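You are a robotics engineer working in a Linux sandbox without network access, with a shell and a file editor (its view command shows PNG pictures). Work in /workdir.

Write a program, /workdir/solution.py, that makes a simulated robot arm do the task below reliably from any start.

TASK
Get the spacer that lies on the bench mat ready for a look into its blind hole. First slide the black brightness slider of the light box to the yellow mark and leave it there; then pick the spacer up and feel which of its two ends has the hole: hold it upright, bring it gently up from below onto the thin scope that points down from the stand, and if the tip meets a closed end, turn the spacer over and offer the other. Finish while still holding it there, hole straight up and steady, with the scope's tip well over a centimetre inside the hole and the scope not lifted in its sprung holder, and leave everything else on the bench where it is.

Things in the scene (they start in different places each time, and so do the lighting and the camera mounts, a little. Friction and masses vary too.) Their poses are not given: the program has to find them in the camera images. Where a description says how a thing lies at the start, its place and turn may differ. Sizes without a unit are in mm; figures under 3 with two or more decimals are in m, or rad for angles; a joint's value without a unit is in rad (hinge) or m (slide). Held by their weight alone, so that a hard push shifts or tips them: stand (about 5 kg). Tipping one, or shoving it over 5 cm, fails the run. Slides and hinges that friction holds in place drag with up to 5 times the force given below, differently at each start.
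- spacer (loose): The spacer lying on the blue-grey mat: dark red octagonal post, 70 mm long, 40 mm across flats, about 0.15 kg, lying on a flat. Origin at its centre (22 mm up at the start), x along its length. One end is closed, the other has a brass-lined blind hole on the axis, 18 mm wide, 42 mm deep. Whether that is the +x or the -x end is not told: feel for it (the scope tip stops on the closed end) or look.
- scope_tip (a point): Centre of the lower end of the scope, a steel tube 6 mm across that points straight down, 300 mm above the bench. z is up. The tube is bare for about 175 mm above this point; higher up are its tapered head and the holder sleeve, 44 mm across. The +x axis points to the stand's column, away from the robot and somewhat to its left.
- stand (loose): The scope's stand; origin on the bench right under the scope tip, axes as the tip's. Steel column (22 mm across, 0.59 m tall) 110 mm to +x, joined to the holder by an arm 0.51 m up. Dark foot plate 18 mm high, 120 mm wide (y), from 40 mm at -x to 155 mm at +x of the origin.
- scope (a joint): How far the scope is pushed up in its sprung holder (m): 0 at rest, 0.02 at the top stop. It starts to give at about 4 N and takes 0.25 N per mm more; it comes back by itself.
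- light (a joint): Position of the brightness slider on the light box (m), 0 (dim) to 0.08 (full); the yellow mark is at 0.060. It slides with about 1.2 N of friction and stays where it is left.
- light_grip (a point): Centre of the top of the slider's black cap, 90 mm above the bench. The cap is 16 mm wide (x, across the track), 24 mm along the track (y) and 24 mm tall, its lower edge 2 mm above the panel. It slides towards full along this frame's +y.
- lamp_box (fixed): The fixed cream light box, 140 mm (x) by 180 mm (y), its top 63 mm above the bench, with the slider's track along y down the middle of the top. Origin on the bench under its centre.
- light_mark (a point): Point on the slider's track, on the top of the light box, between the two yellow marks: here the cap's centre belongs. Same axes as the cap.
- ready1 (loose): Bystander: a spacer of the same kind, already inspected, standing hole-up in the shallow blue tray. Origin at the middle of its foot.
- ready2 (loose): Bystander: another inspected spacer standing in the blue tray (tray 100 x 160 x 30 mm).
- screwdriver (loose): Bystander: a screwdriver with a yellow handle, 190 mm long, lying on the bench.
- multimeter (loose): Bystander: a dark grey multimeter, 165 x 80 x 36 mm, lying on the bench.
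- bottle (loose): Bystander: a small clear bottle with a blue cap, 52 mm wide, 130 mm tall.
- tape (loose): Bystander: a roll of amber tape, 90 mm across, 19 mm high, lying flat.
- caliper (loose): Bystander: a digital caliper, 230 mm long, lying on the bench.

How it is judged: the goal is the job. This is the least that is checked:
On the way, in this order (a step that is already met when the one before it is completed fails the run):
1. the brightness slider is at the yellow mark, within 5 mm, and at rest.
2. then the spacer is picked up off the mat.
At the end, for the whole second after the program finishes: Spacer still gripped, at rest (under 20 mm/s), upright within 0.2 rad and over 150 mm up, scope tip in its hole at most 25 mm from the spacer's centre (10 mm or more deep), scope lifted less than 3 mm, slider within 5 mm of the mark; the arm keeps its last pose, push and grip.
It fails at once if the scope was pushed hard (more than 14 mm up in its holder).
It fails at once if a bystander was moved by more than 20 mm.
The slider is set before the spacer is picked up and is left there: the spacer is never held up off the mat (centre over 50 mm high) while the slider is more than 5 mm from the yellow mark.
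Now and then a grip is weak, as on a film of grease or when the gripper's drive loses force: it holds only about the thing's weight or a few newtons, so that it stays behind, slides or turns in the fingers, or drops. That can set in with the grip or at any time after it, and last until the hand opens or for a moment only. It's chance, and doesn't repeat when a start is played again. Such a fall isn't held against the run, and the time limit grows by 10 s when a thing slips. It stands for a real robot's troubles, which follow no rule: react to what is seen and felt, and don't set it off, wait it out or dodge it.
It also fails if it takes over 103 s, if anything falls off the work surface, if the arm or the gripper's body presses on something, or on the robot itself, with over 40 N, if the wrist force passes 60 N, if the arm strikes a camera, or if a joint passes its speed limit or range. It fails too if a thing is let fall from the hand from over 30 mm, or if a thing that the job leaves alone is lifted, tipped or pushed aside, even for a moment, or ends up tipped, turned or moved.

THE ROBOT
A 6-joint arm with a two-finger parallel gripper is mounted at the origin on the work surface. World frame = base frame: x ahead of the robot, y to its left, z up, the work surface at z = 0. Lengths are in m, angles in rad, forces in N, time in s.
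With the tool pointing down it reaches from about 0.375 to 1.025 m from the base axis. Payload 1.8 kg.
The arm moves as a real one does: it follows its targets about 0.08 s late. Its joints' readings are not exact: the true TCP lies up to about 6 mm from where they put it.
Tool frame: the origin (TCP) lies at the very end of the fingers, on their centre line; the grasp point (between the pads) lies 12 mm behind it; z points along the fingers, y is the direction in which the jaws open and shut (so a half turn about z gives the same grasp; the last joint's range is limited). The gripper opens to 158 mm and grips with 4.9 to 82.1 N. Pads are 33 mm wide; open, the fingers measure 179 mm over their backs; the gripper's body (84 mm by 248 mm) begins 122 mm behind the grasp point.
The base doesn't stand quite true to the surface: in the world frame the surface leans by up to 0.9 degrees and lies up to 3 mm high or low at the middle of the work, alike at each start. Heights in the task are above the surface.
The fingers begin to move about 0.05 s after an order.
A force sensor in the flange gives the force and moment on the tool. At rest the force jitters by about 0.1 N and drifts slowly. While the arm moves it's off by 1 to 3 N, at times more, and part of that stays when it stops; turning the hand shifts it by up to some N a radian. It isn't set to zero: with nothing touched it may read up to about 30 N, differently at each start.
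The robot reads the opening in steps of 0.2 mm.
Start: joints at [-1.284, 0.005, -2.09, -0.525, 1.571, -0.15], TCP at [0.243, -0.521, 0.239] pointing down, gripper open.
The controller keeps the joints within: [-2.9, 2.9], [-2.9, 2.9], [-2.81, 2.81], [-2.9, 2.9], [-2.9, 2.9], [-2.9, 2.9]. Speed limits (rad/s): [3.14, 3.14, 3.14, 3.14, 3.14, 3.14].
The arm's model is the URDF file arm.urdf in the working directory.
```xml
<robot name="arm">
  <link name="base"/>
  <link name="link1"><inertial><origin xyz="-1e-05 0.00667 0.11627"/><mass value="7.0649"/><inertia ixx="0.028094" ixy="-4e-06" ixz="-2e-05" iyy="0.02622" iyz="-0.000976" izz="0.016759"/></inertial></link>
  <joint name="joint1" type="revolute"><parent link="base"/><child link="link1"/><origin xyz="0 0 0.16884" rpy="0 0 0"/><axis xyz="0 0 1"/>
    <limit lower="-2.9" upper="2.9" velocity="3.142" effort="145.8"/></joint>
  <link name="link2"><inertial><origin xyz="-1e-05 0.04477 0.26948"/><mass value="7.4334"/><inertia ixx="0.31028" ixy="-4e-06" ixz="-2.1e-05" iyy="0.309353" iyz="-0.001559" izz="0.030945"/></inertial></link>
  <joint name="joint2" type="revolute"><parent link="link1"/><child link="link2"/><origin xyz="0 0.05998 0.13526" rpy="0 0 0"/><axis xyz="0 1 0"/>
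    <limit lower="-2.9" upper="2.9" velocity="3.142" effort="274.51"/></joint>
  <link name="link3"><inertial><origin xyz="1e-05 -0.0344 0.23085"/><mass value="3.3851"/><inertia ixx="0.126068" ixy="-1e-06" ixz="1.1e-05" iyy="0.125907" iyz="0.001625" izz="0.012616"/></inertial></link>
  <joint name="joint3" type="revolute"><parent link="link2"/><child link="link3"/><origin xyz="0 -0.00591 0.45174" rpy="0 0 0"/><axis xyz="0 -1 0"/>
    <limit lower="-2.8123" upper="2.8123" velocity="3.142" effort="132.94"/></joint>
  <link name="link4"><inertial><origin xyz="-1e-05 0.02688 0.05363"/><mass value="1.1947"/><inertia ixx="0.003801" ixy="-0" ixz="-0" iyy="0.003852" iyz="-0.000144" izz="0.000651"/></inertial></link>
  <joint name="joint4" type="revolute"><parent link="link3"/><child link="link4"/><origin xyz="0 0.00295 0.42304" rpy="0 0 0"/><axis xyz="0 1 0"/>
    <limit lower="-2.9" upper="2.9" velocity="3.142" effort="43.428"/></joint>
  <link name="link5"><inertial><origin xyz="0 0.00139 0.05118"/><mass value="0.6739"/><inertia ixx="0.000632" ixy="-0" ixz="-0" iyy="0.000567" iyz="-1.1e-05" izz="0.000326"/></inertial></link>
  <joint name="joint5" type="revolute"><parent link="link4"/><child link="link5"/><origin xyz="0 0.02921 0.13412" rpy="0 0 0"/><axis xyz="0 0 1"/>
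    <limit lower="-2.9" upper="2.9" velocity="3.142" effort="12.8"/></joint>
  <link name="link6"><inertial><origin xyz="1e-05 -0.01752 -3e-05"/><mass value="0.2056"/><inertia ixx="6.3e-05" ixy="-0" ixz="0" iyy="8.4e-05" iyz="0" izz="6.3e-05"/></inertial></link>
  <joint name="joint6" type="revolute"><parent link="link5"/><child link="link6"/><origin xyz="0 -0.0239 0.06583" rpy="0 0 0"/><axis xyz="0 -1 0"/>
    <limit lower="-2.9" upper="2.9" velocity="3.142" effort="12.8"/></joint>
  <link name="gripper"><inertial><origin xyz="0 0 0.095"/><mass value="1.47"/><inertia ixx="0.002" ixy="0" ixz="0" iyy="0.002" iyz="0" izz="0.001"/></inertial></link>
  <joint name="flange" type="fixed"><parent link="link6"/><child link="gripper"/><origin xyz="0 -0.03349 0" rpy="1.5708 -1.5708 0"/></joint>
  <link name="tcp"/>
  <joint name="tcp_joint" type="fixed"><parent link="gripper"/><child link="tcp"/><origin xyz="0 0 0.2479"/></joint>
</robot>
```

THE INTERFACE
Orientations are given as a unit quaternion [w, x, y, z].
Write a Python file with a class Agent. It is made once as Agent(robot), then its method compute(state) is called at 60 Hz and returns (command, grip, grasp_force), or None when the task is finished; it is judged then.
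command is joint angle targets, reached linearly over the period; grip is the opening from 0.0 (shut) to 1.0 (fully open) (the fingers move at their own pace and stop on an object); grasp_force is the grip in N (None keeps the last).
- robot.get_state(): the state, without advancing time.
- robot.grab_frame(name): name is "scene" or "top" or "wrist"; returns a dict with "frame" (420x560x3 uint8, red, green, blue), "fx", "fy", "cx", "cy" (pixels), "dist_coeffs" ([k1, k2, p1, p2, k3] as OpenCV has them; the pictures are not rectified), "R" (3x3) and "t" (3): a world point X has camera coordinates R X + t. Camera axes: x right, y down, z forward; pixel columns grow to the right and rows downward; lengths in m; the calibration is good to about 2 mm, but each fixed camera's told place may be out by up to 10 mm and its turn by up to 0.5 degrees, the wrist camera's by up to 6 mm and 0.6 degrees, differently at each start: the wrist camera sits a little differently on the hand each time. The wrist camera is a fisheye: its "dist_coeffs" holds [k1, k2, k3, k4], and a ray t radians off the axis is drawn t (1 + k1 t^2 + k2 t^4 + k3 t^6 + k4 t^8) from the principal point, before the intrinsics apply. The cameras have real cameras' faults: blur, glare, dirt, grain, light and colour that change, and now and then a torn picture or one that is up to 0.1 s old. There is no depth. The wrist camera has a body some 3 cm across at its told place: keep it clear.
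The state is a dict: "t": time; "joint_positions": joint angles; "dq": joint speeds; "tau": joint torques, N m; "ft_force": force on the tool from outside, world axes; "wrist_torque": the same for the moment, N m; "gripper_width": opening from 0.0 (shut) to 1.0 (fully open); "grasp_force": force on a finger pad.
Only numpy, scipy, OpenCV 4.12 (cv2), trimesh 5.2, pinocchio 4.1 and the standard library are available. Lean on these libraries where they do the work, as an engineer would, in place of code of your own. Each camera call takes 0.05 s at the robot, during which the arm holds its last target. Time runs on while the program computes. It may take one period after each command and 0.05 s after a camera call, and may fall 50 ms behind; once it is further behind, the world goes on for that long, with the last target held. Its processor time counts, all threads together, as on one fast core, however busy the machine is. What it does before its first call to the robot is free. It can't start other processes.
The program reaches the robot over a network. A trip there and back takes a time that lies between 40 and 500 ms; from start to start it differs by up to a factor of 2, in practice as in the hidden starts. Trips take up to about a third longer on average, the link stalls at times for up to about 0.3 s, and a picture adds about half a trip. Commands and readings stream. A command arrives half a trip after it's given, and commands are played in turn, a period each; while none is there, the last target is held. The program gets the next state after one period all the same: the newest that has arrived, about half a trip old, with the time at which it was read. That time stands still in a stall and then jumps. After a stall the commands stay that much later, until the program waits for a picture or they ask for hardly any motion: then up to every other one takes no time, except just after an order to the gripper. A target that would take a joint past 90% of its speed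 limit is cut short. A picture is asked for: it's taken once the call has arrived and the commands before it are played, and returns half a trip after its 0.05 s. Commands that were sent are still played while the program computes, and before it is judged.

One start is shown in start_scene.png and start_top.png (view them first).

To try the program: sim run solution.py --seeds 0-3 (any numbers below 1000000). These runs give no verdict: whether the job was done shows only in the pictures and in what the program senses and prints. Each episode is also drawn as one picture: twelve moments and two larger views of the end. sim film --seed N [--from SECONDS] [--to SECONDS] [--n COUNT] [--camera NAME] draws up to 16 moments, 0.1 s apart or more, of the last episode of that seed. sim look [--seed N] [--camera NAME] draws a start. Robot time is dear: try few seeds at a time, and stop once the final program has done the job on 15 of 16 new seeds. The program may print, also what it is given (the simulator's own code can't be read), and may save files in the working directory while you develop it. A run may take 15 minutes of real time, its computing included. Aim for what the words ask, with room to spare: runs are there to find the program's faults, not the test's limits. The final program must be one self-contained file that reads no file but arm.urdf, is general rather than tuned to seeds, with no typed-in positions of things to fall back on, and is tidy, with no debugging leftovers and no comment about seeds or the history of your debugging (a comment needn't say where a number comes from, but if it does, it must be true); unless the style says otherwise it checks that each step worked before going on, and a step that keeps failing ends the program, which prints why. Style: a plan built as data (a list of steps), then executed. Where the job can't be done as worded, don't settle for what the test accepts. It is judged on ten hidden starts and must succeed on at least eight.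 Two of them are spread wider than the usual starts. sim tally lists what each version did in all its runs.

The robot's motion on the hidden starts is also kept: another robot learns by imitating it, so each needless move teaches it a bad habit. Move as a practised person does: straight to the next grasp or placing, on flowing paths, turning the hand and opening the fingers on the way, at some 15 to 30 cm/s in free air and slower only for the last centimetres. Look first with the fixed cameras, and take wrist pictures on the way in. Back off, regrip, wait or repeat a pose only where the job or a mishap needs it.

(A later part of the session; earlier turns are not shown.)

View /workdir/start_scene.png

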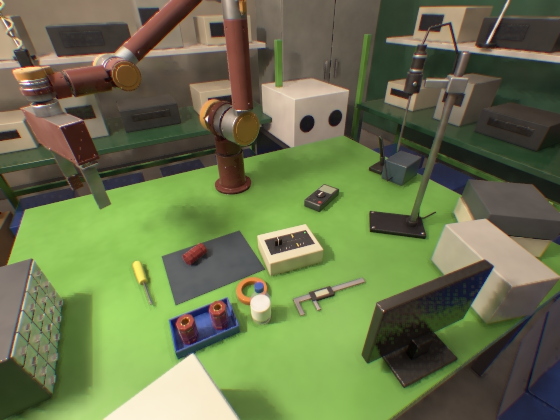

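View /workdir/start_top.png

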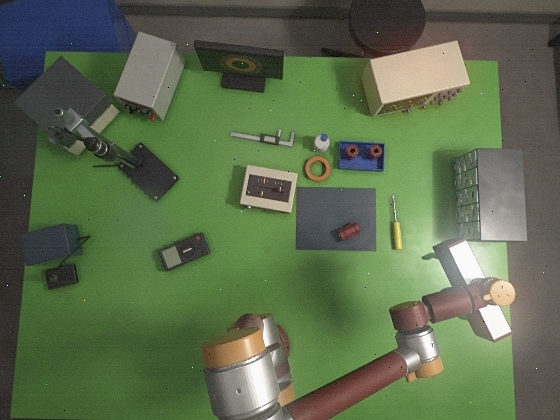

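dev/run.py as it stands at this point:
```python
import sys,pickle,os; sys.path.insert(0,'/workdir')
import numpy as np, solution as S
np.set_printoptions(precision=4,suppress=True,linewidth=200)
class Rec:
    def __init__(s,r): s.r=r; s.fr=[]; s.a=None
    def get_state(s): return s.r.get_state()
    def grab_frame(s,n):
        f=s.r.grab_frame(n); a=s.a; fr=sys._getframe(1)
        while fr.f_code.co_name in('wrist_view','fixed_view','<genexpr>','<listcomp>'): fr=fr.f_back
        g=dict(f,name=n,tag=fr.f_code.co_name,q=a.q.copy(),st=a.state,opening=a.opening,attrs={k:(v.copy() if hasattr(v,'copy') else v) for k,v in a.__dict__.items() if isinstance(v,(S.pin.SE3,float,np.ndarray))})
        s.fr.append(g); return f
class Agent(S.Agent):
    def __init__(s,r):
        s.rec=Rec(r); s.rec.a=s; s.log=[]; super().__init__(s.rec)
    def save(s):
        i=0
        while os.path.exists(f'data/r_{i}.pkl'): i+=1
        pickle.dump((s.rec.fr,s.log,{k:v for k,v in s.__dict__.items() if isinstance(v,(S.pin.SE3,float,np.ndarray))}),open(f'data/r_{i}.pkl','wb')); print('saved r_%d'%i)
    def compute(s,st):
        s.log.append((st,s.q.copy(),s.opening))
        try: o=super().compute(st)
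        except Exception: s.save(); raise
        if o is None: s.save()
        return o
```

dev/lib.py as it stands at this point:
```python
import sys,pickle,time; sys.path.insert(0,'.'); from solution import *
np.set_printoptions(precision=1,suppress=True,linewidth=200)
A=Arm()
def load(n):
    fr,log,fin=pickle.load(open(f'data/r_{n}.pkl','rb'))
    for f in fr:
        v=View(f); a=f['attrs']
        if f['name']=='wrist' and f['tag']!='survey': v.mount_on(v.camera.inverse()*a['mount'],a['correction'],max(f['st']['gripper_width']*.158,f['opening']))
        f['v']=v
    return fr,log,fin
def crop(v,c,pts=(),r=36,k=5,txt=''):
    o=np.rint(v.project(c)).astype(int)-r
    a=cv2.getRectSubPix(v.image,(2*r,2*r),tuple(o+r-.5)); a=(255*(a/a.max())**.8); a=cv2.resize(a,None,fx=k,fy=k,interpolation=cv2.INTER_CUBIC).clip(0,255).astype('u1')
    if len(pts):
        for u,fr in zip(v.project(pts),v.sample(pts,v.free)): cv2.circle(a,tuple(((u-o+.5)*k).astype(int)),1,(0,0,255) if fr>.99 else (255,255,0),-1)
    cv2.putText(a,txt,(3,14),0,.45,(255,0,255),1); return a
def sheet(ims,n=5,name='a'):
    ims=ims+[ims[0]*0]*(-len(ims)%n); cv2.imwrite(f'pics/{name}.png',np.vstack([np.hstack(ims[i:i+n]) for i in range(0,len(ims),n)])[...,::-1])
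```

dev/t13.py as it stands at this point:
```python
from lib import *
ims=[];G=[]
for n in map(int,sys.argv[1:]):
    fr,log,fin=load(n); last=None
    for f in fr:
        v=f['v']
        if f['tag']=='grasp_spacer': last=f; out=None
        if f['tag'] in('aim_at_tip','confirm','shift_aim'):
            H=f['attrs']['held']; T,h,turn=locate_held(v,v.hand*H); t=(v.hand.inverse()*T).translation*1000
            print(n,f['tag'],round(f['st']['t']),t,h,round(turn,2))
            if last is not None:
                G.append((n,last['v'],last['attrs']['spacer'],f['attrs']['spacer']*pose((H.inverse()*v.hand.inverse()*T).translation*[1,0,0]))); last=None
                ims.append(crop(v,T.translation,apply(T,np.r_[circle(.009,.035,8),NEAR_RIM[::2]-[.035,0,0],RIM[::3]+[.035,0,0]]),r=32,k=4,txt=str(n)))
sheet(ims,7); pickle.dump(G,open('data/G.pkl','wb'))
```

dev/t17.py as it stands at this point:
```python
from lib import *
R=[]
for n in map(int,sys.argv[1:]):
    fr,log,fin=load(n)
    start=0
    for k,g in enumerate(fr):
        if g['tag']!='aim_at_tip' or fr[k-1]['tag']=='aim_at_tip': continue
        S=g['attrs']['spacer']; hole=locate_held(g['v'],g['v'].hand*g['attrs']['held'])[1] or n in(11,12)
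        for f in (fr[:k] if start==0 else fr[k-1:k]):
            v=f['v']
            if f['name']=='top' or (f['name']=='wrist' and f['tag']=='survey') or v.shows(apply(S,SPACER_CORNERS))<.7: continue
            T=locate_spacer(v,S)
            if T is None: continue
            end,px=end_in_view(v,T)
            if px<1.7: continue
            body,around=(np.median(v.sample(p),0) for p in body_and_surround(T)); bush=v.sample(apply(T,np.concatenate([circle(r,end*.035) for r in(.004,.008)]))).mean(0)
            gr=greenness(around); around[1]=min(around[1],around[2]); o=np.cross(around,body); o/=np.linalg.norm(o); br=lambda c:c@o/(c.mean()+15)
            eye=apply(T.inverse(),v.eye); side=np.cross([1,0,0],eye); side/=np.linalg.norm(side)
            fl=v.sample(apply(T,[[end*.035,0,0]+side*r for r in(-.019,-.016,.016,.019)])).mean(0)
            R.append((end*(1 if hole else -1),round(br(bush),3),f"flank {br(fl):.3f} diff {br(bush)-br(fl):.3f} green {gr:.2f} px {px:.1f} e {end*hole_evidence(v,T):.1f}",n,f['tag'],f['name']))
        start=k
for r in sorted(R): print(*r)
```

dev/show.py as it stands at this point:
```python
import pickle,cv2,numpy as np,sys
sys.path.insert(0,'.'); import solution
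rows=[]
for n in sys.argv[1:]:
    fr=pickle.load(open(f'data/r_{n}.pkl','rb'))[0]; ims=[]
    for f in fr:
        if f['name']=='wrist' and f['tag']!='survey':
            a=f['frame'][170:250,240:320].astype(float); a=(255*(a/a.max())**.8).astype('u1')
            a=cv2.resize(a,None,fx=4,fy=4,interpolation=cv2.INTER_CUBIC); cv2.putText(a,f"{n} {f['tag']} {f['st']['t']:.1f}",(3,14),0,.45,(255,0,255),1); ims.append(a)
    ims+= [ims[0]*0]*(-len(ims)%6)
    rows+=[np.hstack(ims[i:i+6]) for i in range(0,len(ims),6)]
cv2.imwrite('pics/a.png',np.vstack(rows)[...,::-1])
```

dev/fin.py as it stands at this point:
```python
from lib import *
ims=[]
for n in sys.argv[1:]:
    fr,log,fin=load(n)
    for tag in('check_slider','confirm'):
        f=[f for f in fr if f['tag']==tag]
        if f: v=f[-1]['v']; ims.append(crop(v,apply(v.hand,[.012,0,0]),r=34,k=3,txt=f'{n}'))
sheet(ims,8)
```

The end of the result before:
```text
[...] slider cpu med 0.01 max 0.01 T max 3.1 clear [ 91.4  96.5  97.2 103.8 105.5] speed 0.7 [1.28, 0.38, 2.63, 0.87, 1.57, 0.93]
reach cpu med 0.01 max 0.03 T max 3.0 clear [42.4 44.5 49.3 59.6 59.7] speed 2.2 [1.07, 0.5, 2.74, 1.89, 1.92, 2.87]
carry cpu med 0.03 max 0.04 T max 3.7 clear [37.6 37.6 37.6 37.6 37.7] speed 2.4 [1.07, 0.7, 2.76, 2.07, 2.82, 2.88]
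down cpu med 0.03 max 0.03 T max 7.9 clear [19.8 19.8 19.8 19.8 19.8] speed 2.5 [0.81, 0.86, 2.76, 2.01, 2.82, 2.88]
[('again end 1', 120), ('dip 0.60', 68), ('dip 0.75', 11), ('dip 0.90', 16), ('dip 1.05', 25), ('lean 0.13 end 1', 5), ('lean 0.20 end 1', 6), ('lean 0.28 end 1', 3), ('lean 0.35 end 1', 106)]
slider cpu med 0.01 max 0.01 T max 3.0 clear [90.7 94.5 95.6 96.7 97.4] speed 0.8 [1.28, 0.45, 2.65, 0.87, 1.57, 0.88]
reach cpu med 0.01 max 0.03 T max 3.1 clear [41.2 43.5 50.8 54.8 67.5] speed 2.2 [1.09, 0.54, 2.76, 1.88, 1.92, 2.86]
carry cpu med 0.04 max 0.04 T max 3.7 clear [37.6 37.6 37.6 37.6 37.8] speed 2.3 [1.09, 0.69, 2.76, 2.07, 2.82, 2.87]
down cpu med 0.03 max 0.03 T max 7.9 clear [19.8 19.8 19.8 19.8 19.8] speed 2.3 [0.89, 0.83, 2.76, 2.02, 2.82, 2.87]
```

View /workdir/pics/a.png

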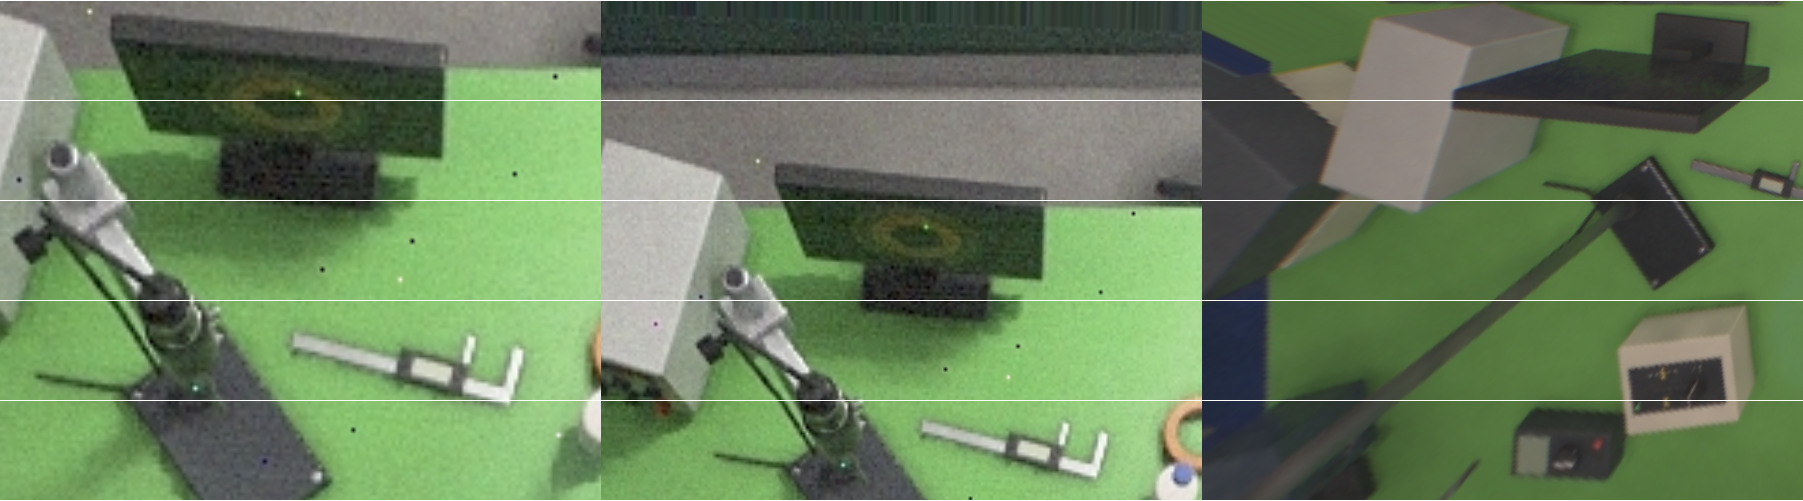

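```bash
cd /workdir; sim run dev/run.py --seeds 30-37 | grep -v drawn
```

```text
seed 30: ran (43.31 s, 0.47 s of it while the program computed)
  peaks (forces smoothed over 0.04 s; joint_speed as a share of its limit): {'wrist_N': 7.27, 'joint_speed': 0.67}
  printed:
    The slider is 1.9 mm from the mark.
    11.1 s, lower_onto_spacer: the spacer has to be taken from another side
    23.8 s, confirm: the spacer has moved in the fingers
    Done: the spacer is on the scope, hole up.
    saved r_28
seed 31: ran (25.97 s, 0.46 s of it while the program computed)
  peaks (forces smoothed over 0.04 s; joint_speed as a share of its limit): {'wrist_N': 6.22, 'joint_speed': 0.67}
  printed:
    The slider is 1.2 mm from the mark.
    11.0 s, carry_to_scope: the grip has gone weak
    Done: the spacer is on the scope, hole up.
    saved r_27
seed 32: ran (21.72 s, 0.47 s of it while the program computed)
  peaks (forces smoothed over 0.04 s; joint_speed as a share of its limit): {'wrist_N': 7.16, 'joint_speed': 0.56}
  printed:
    The slider is 0.7 mm from the mark.
    Done: the spacer is on the scope, hole up.
    saved r_26
seed 33: ran (21.42 s, 0.46 s of it while the program computed)
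  peaks (forces smoothed over 0.04 s; joint_speed as a share of its limit): {'wrist_N': 5.96, 'joint_speed': 0.37}
  printed:
    The slider is 1.1 mm from the mark.
    Done: the spacer is on the scope, hole up.
    saved r_25
seed 34: ran (19.92 s, 0.46 s of it while the program computed)
  peaks (forces smoothed over 0.04 s; joint_speed as a share of its limit): {'wrist_N': 6.86, 'joint_speed': 0.51}
  printed:
    The slider is 0.0 mm from the mark.
    Done: the spacer is on the scope, hole up.
    saved r_29
seed 35: ran (20.35 s, 0.45 s of it while the program computed)
  peaks (forces smoothed over 0.04 s; joint_speed as a share of its limit): {'wrist_N': 7.5, 'joint_speed': 0.7}
  printed:
    The slider is 1.4 mm from the mark.
    Done: the spacer is on the scope, hole up.
    saved r_30
seed 36: ran (20.71 s, 0.47 s of it while the program computed)
  peaks (forces smoothed over 0.04 s; joint_speed as a share of its limit): {'wrist_N': 7.54, 'joint_speed': 0.69}
  printed:
    The slider is 1.8 mm from the mark.
    Done: the spacer is on the scope, hole up.
    saved r_31
seed 37: ran (20.93 s, 0.44 s of it while the program computed)
  peaks (forces smoothed over 0.04 s; joint_speed as a share of its limit): {'wrist_N': 4.22, 'joint_speed': 0.58}
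  printed:
    The slider is 1.5 mm from the mark.
    Done: the spacer is on the scope, hole up.
    saved r_32
8 run
```

```bash
cd /workdir; cat > dev/t13.py <<'E'
from lib import *
for n in map(int,sys.argv[1:]):
    fr,log,fin=load(n); o=[]
    for f in fr:
        v=f['v']
        if f['tag'] in('aim_at_tip','confirm','shift_aim'):
            H=f['attrs']['held']; T,h,turn=locate_held(v,v.hand*H); t=(v.hand.inverse()*T).translation*1000
            o.append(f"{t} {'H' if h else '-'} {turn:+.2f}")
    print(n,'lean %.2f'%pitch_to_hold(H),*o)
E
python3 dev/t13.py `seq 12 32`; python3 dev/t17.py 28 | tail -8; python3 dev/show.py 28; mv pics/a.png pics/b.png; python3 dev/fin.py `seq 25 32`
```

View /workdir/pics/b.png

View /workdir/pics/a.png

```text
12 lean 0.35 [-1.2 -0.8  2.6] H +0.01 [-1.2 -0.7  2.5] H +0.01 [-0.8 -1.4  2.4] H +0.01
13 lean 0.35 [-5.1 -1.   4. ] H +0.04 [-5.1 -0.9  4. ] H +0.04 [-5.  -0.8  3.9] H +0.07
14 lean 0.35 [5.4 0.4 0.2] H -0.04 [5.4 0.2 0.1] H -0.04 [ 6.   0.3 -0.1] H -0.01
15 lean 0.35 [-0.7  0.   2.4] - +0.00 [-1.2  0.   2.6] - +0.00 [ 3.5 -0.1  0.8] H -0.01 [3.4 0.2 0.9] H +0.01 [4.5 0.4 0.5] H +0.07
16 lean 0.35 [-1.6 -0.   2.7] H +0.01 [-1.5 -0.   2.7] H +0.01 [-1.3 -0.1  2.6] H +0.04 [-1.2 -0.1  2.6] H +0.04 [-1.3 -0.1  2.6] H +0.01
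17 lean 0.35 [-2.4 -0.8  3. ] H -0.04 [-2.4 -0.9  3. ] H -0.01 [-1.8 -1.3  2.8] H +0.04
18 lean 0.35 [-4.9 -0.9  3.9] H -0.01 [-5.  -0.7  3.9] H -0.01 [-5.4  0.   4.1] - +0.00 [-5.4  0.   4.1] - +0.00 [-5.9 -0.   4.3] - +0.00 [-5.9 -0.   4.3] - +0.00 [-4.5 -1.2  3.8] H +0.01 [-4.5 -1.3  3.8] H +0.01 [-3.7 -1.3  3.5] H +0.07
19 lean 0.35 [-0.7 -0.3  2.4] H -0.01 [-0.6 -0.1  2.3] H +0.01 [-0.4  0.   2.3] H +0.04
20 lean 0.35 [-5.6 -0.7  4.2] H +0.01 [-5.5 -0.2  4.1] H +0.01 [-5.2 -0.8  4. ] H +0.04
21 lean 0.13 [-2.8  0.2  2.4] H +0.01 [-2.7  0.3  2.4] H +0.01 [-2.2 -0.1  2.3] H +0.07
22 lean 0.35 [ 4.9 -0.9  0.3] H +0.04 [ 5.4 -0.6  0.1] H +0.09 [ 5.3 -0.6  0.2] H +0.09
23 lean 0.35 [-3.5 -0.5  3.4] H +0.04 [-3.4 -0.6  3.4] H +0.01 [-3.2 -0.6  3.3] H +0.01
24 lean 0.35 [2.6 0.2 1.2] H -0.01 [2.5 0.1 1.2] H -0.04 [ 2.5 -0.4  1.2] H -0.01 [ 2.4 -0.4  1.2] H -0.04 [ 3.1 -1.1  1. ] H +0.04
25 lean 0.35 [ 5.8 -0.2  0. ] H +0.04 [ 5.8 -0.3  0. ] H +0.04 [ 6.4 -0.6 -0.2] H +0.11
26 lean 0.35 [2.4 0.3 1.2] H +0.01 [2.4 0.2 1.2] H +0.04 [2.7 0.3 1.1] H +0.04
27 lean 0.35 [ 2.6 -1.   1.2] H -0.04 [ 2.8 -0.8  1.1] H -0.01 [ 3.2 -1.7  0.9] H +0.01
28 lean 0.35 [-3.1  0.4  3.3] H +0.07 [-2.4  0.1  3. ] H +0.11 [-2.5  0.2  3. ] H +0.16 [-0.   0.6  2.1] H +0.09 [0.  0.7 2.1] H -0.04 [-0.1 -0.1  2.2] H -0.09
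29 lean 0.35 [ 0.5 -0.3  1.9] H -0.04 [ 0.2 -0.2  2. ] H -0.04 [ 0.9 -0.6  1.8] H +0.01
30 lean 0.28 [ 0.6 -2.4  1.9] H -0.06 [ 1.1 -3.4  1.8] H +0.07 [ 0.5 -3.1  1.9] H -0.04
31 lean 0.35 [ 1.3 -0.2  1.7] H -0.01 [ 1.2 -0.3  1.7] H +0.04 [ 1.7 -0.8  1.5] H +0.01
32 lean 0.35 [ 2.2 -0.3  1.3] H +0.04 [ 2.1 -0.4  1.4] H +0.04 [ 2.3 -0.4  1.3] H +0.04
-1.0 -0.01 flank -0.022 diff 0.011 green 0.05 px 4.9 e -3.0 28 lower_onto_spacer wrist
1.0 0.028 flank 0.035 diff -0.006 green 0.05 px 1.9 e -0.4 28 reach_slider wrist
1.0 0.137 flank -0.054 diff 0.192 green 0.25 px 4.9 e 3.6 28 lower_onto_spacer wrist
1.0 0.164 flank -0.018 diff 0.182 green 0.20 px 5.0 e 3.7 28 lower_onto_spacer wrist
```

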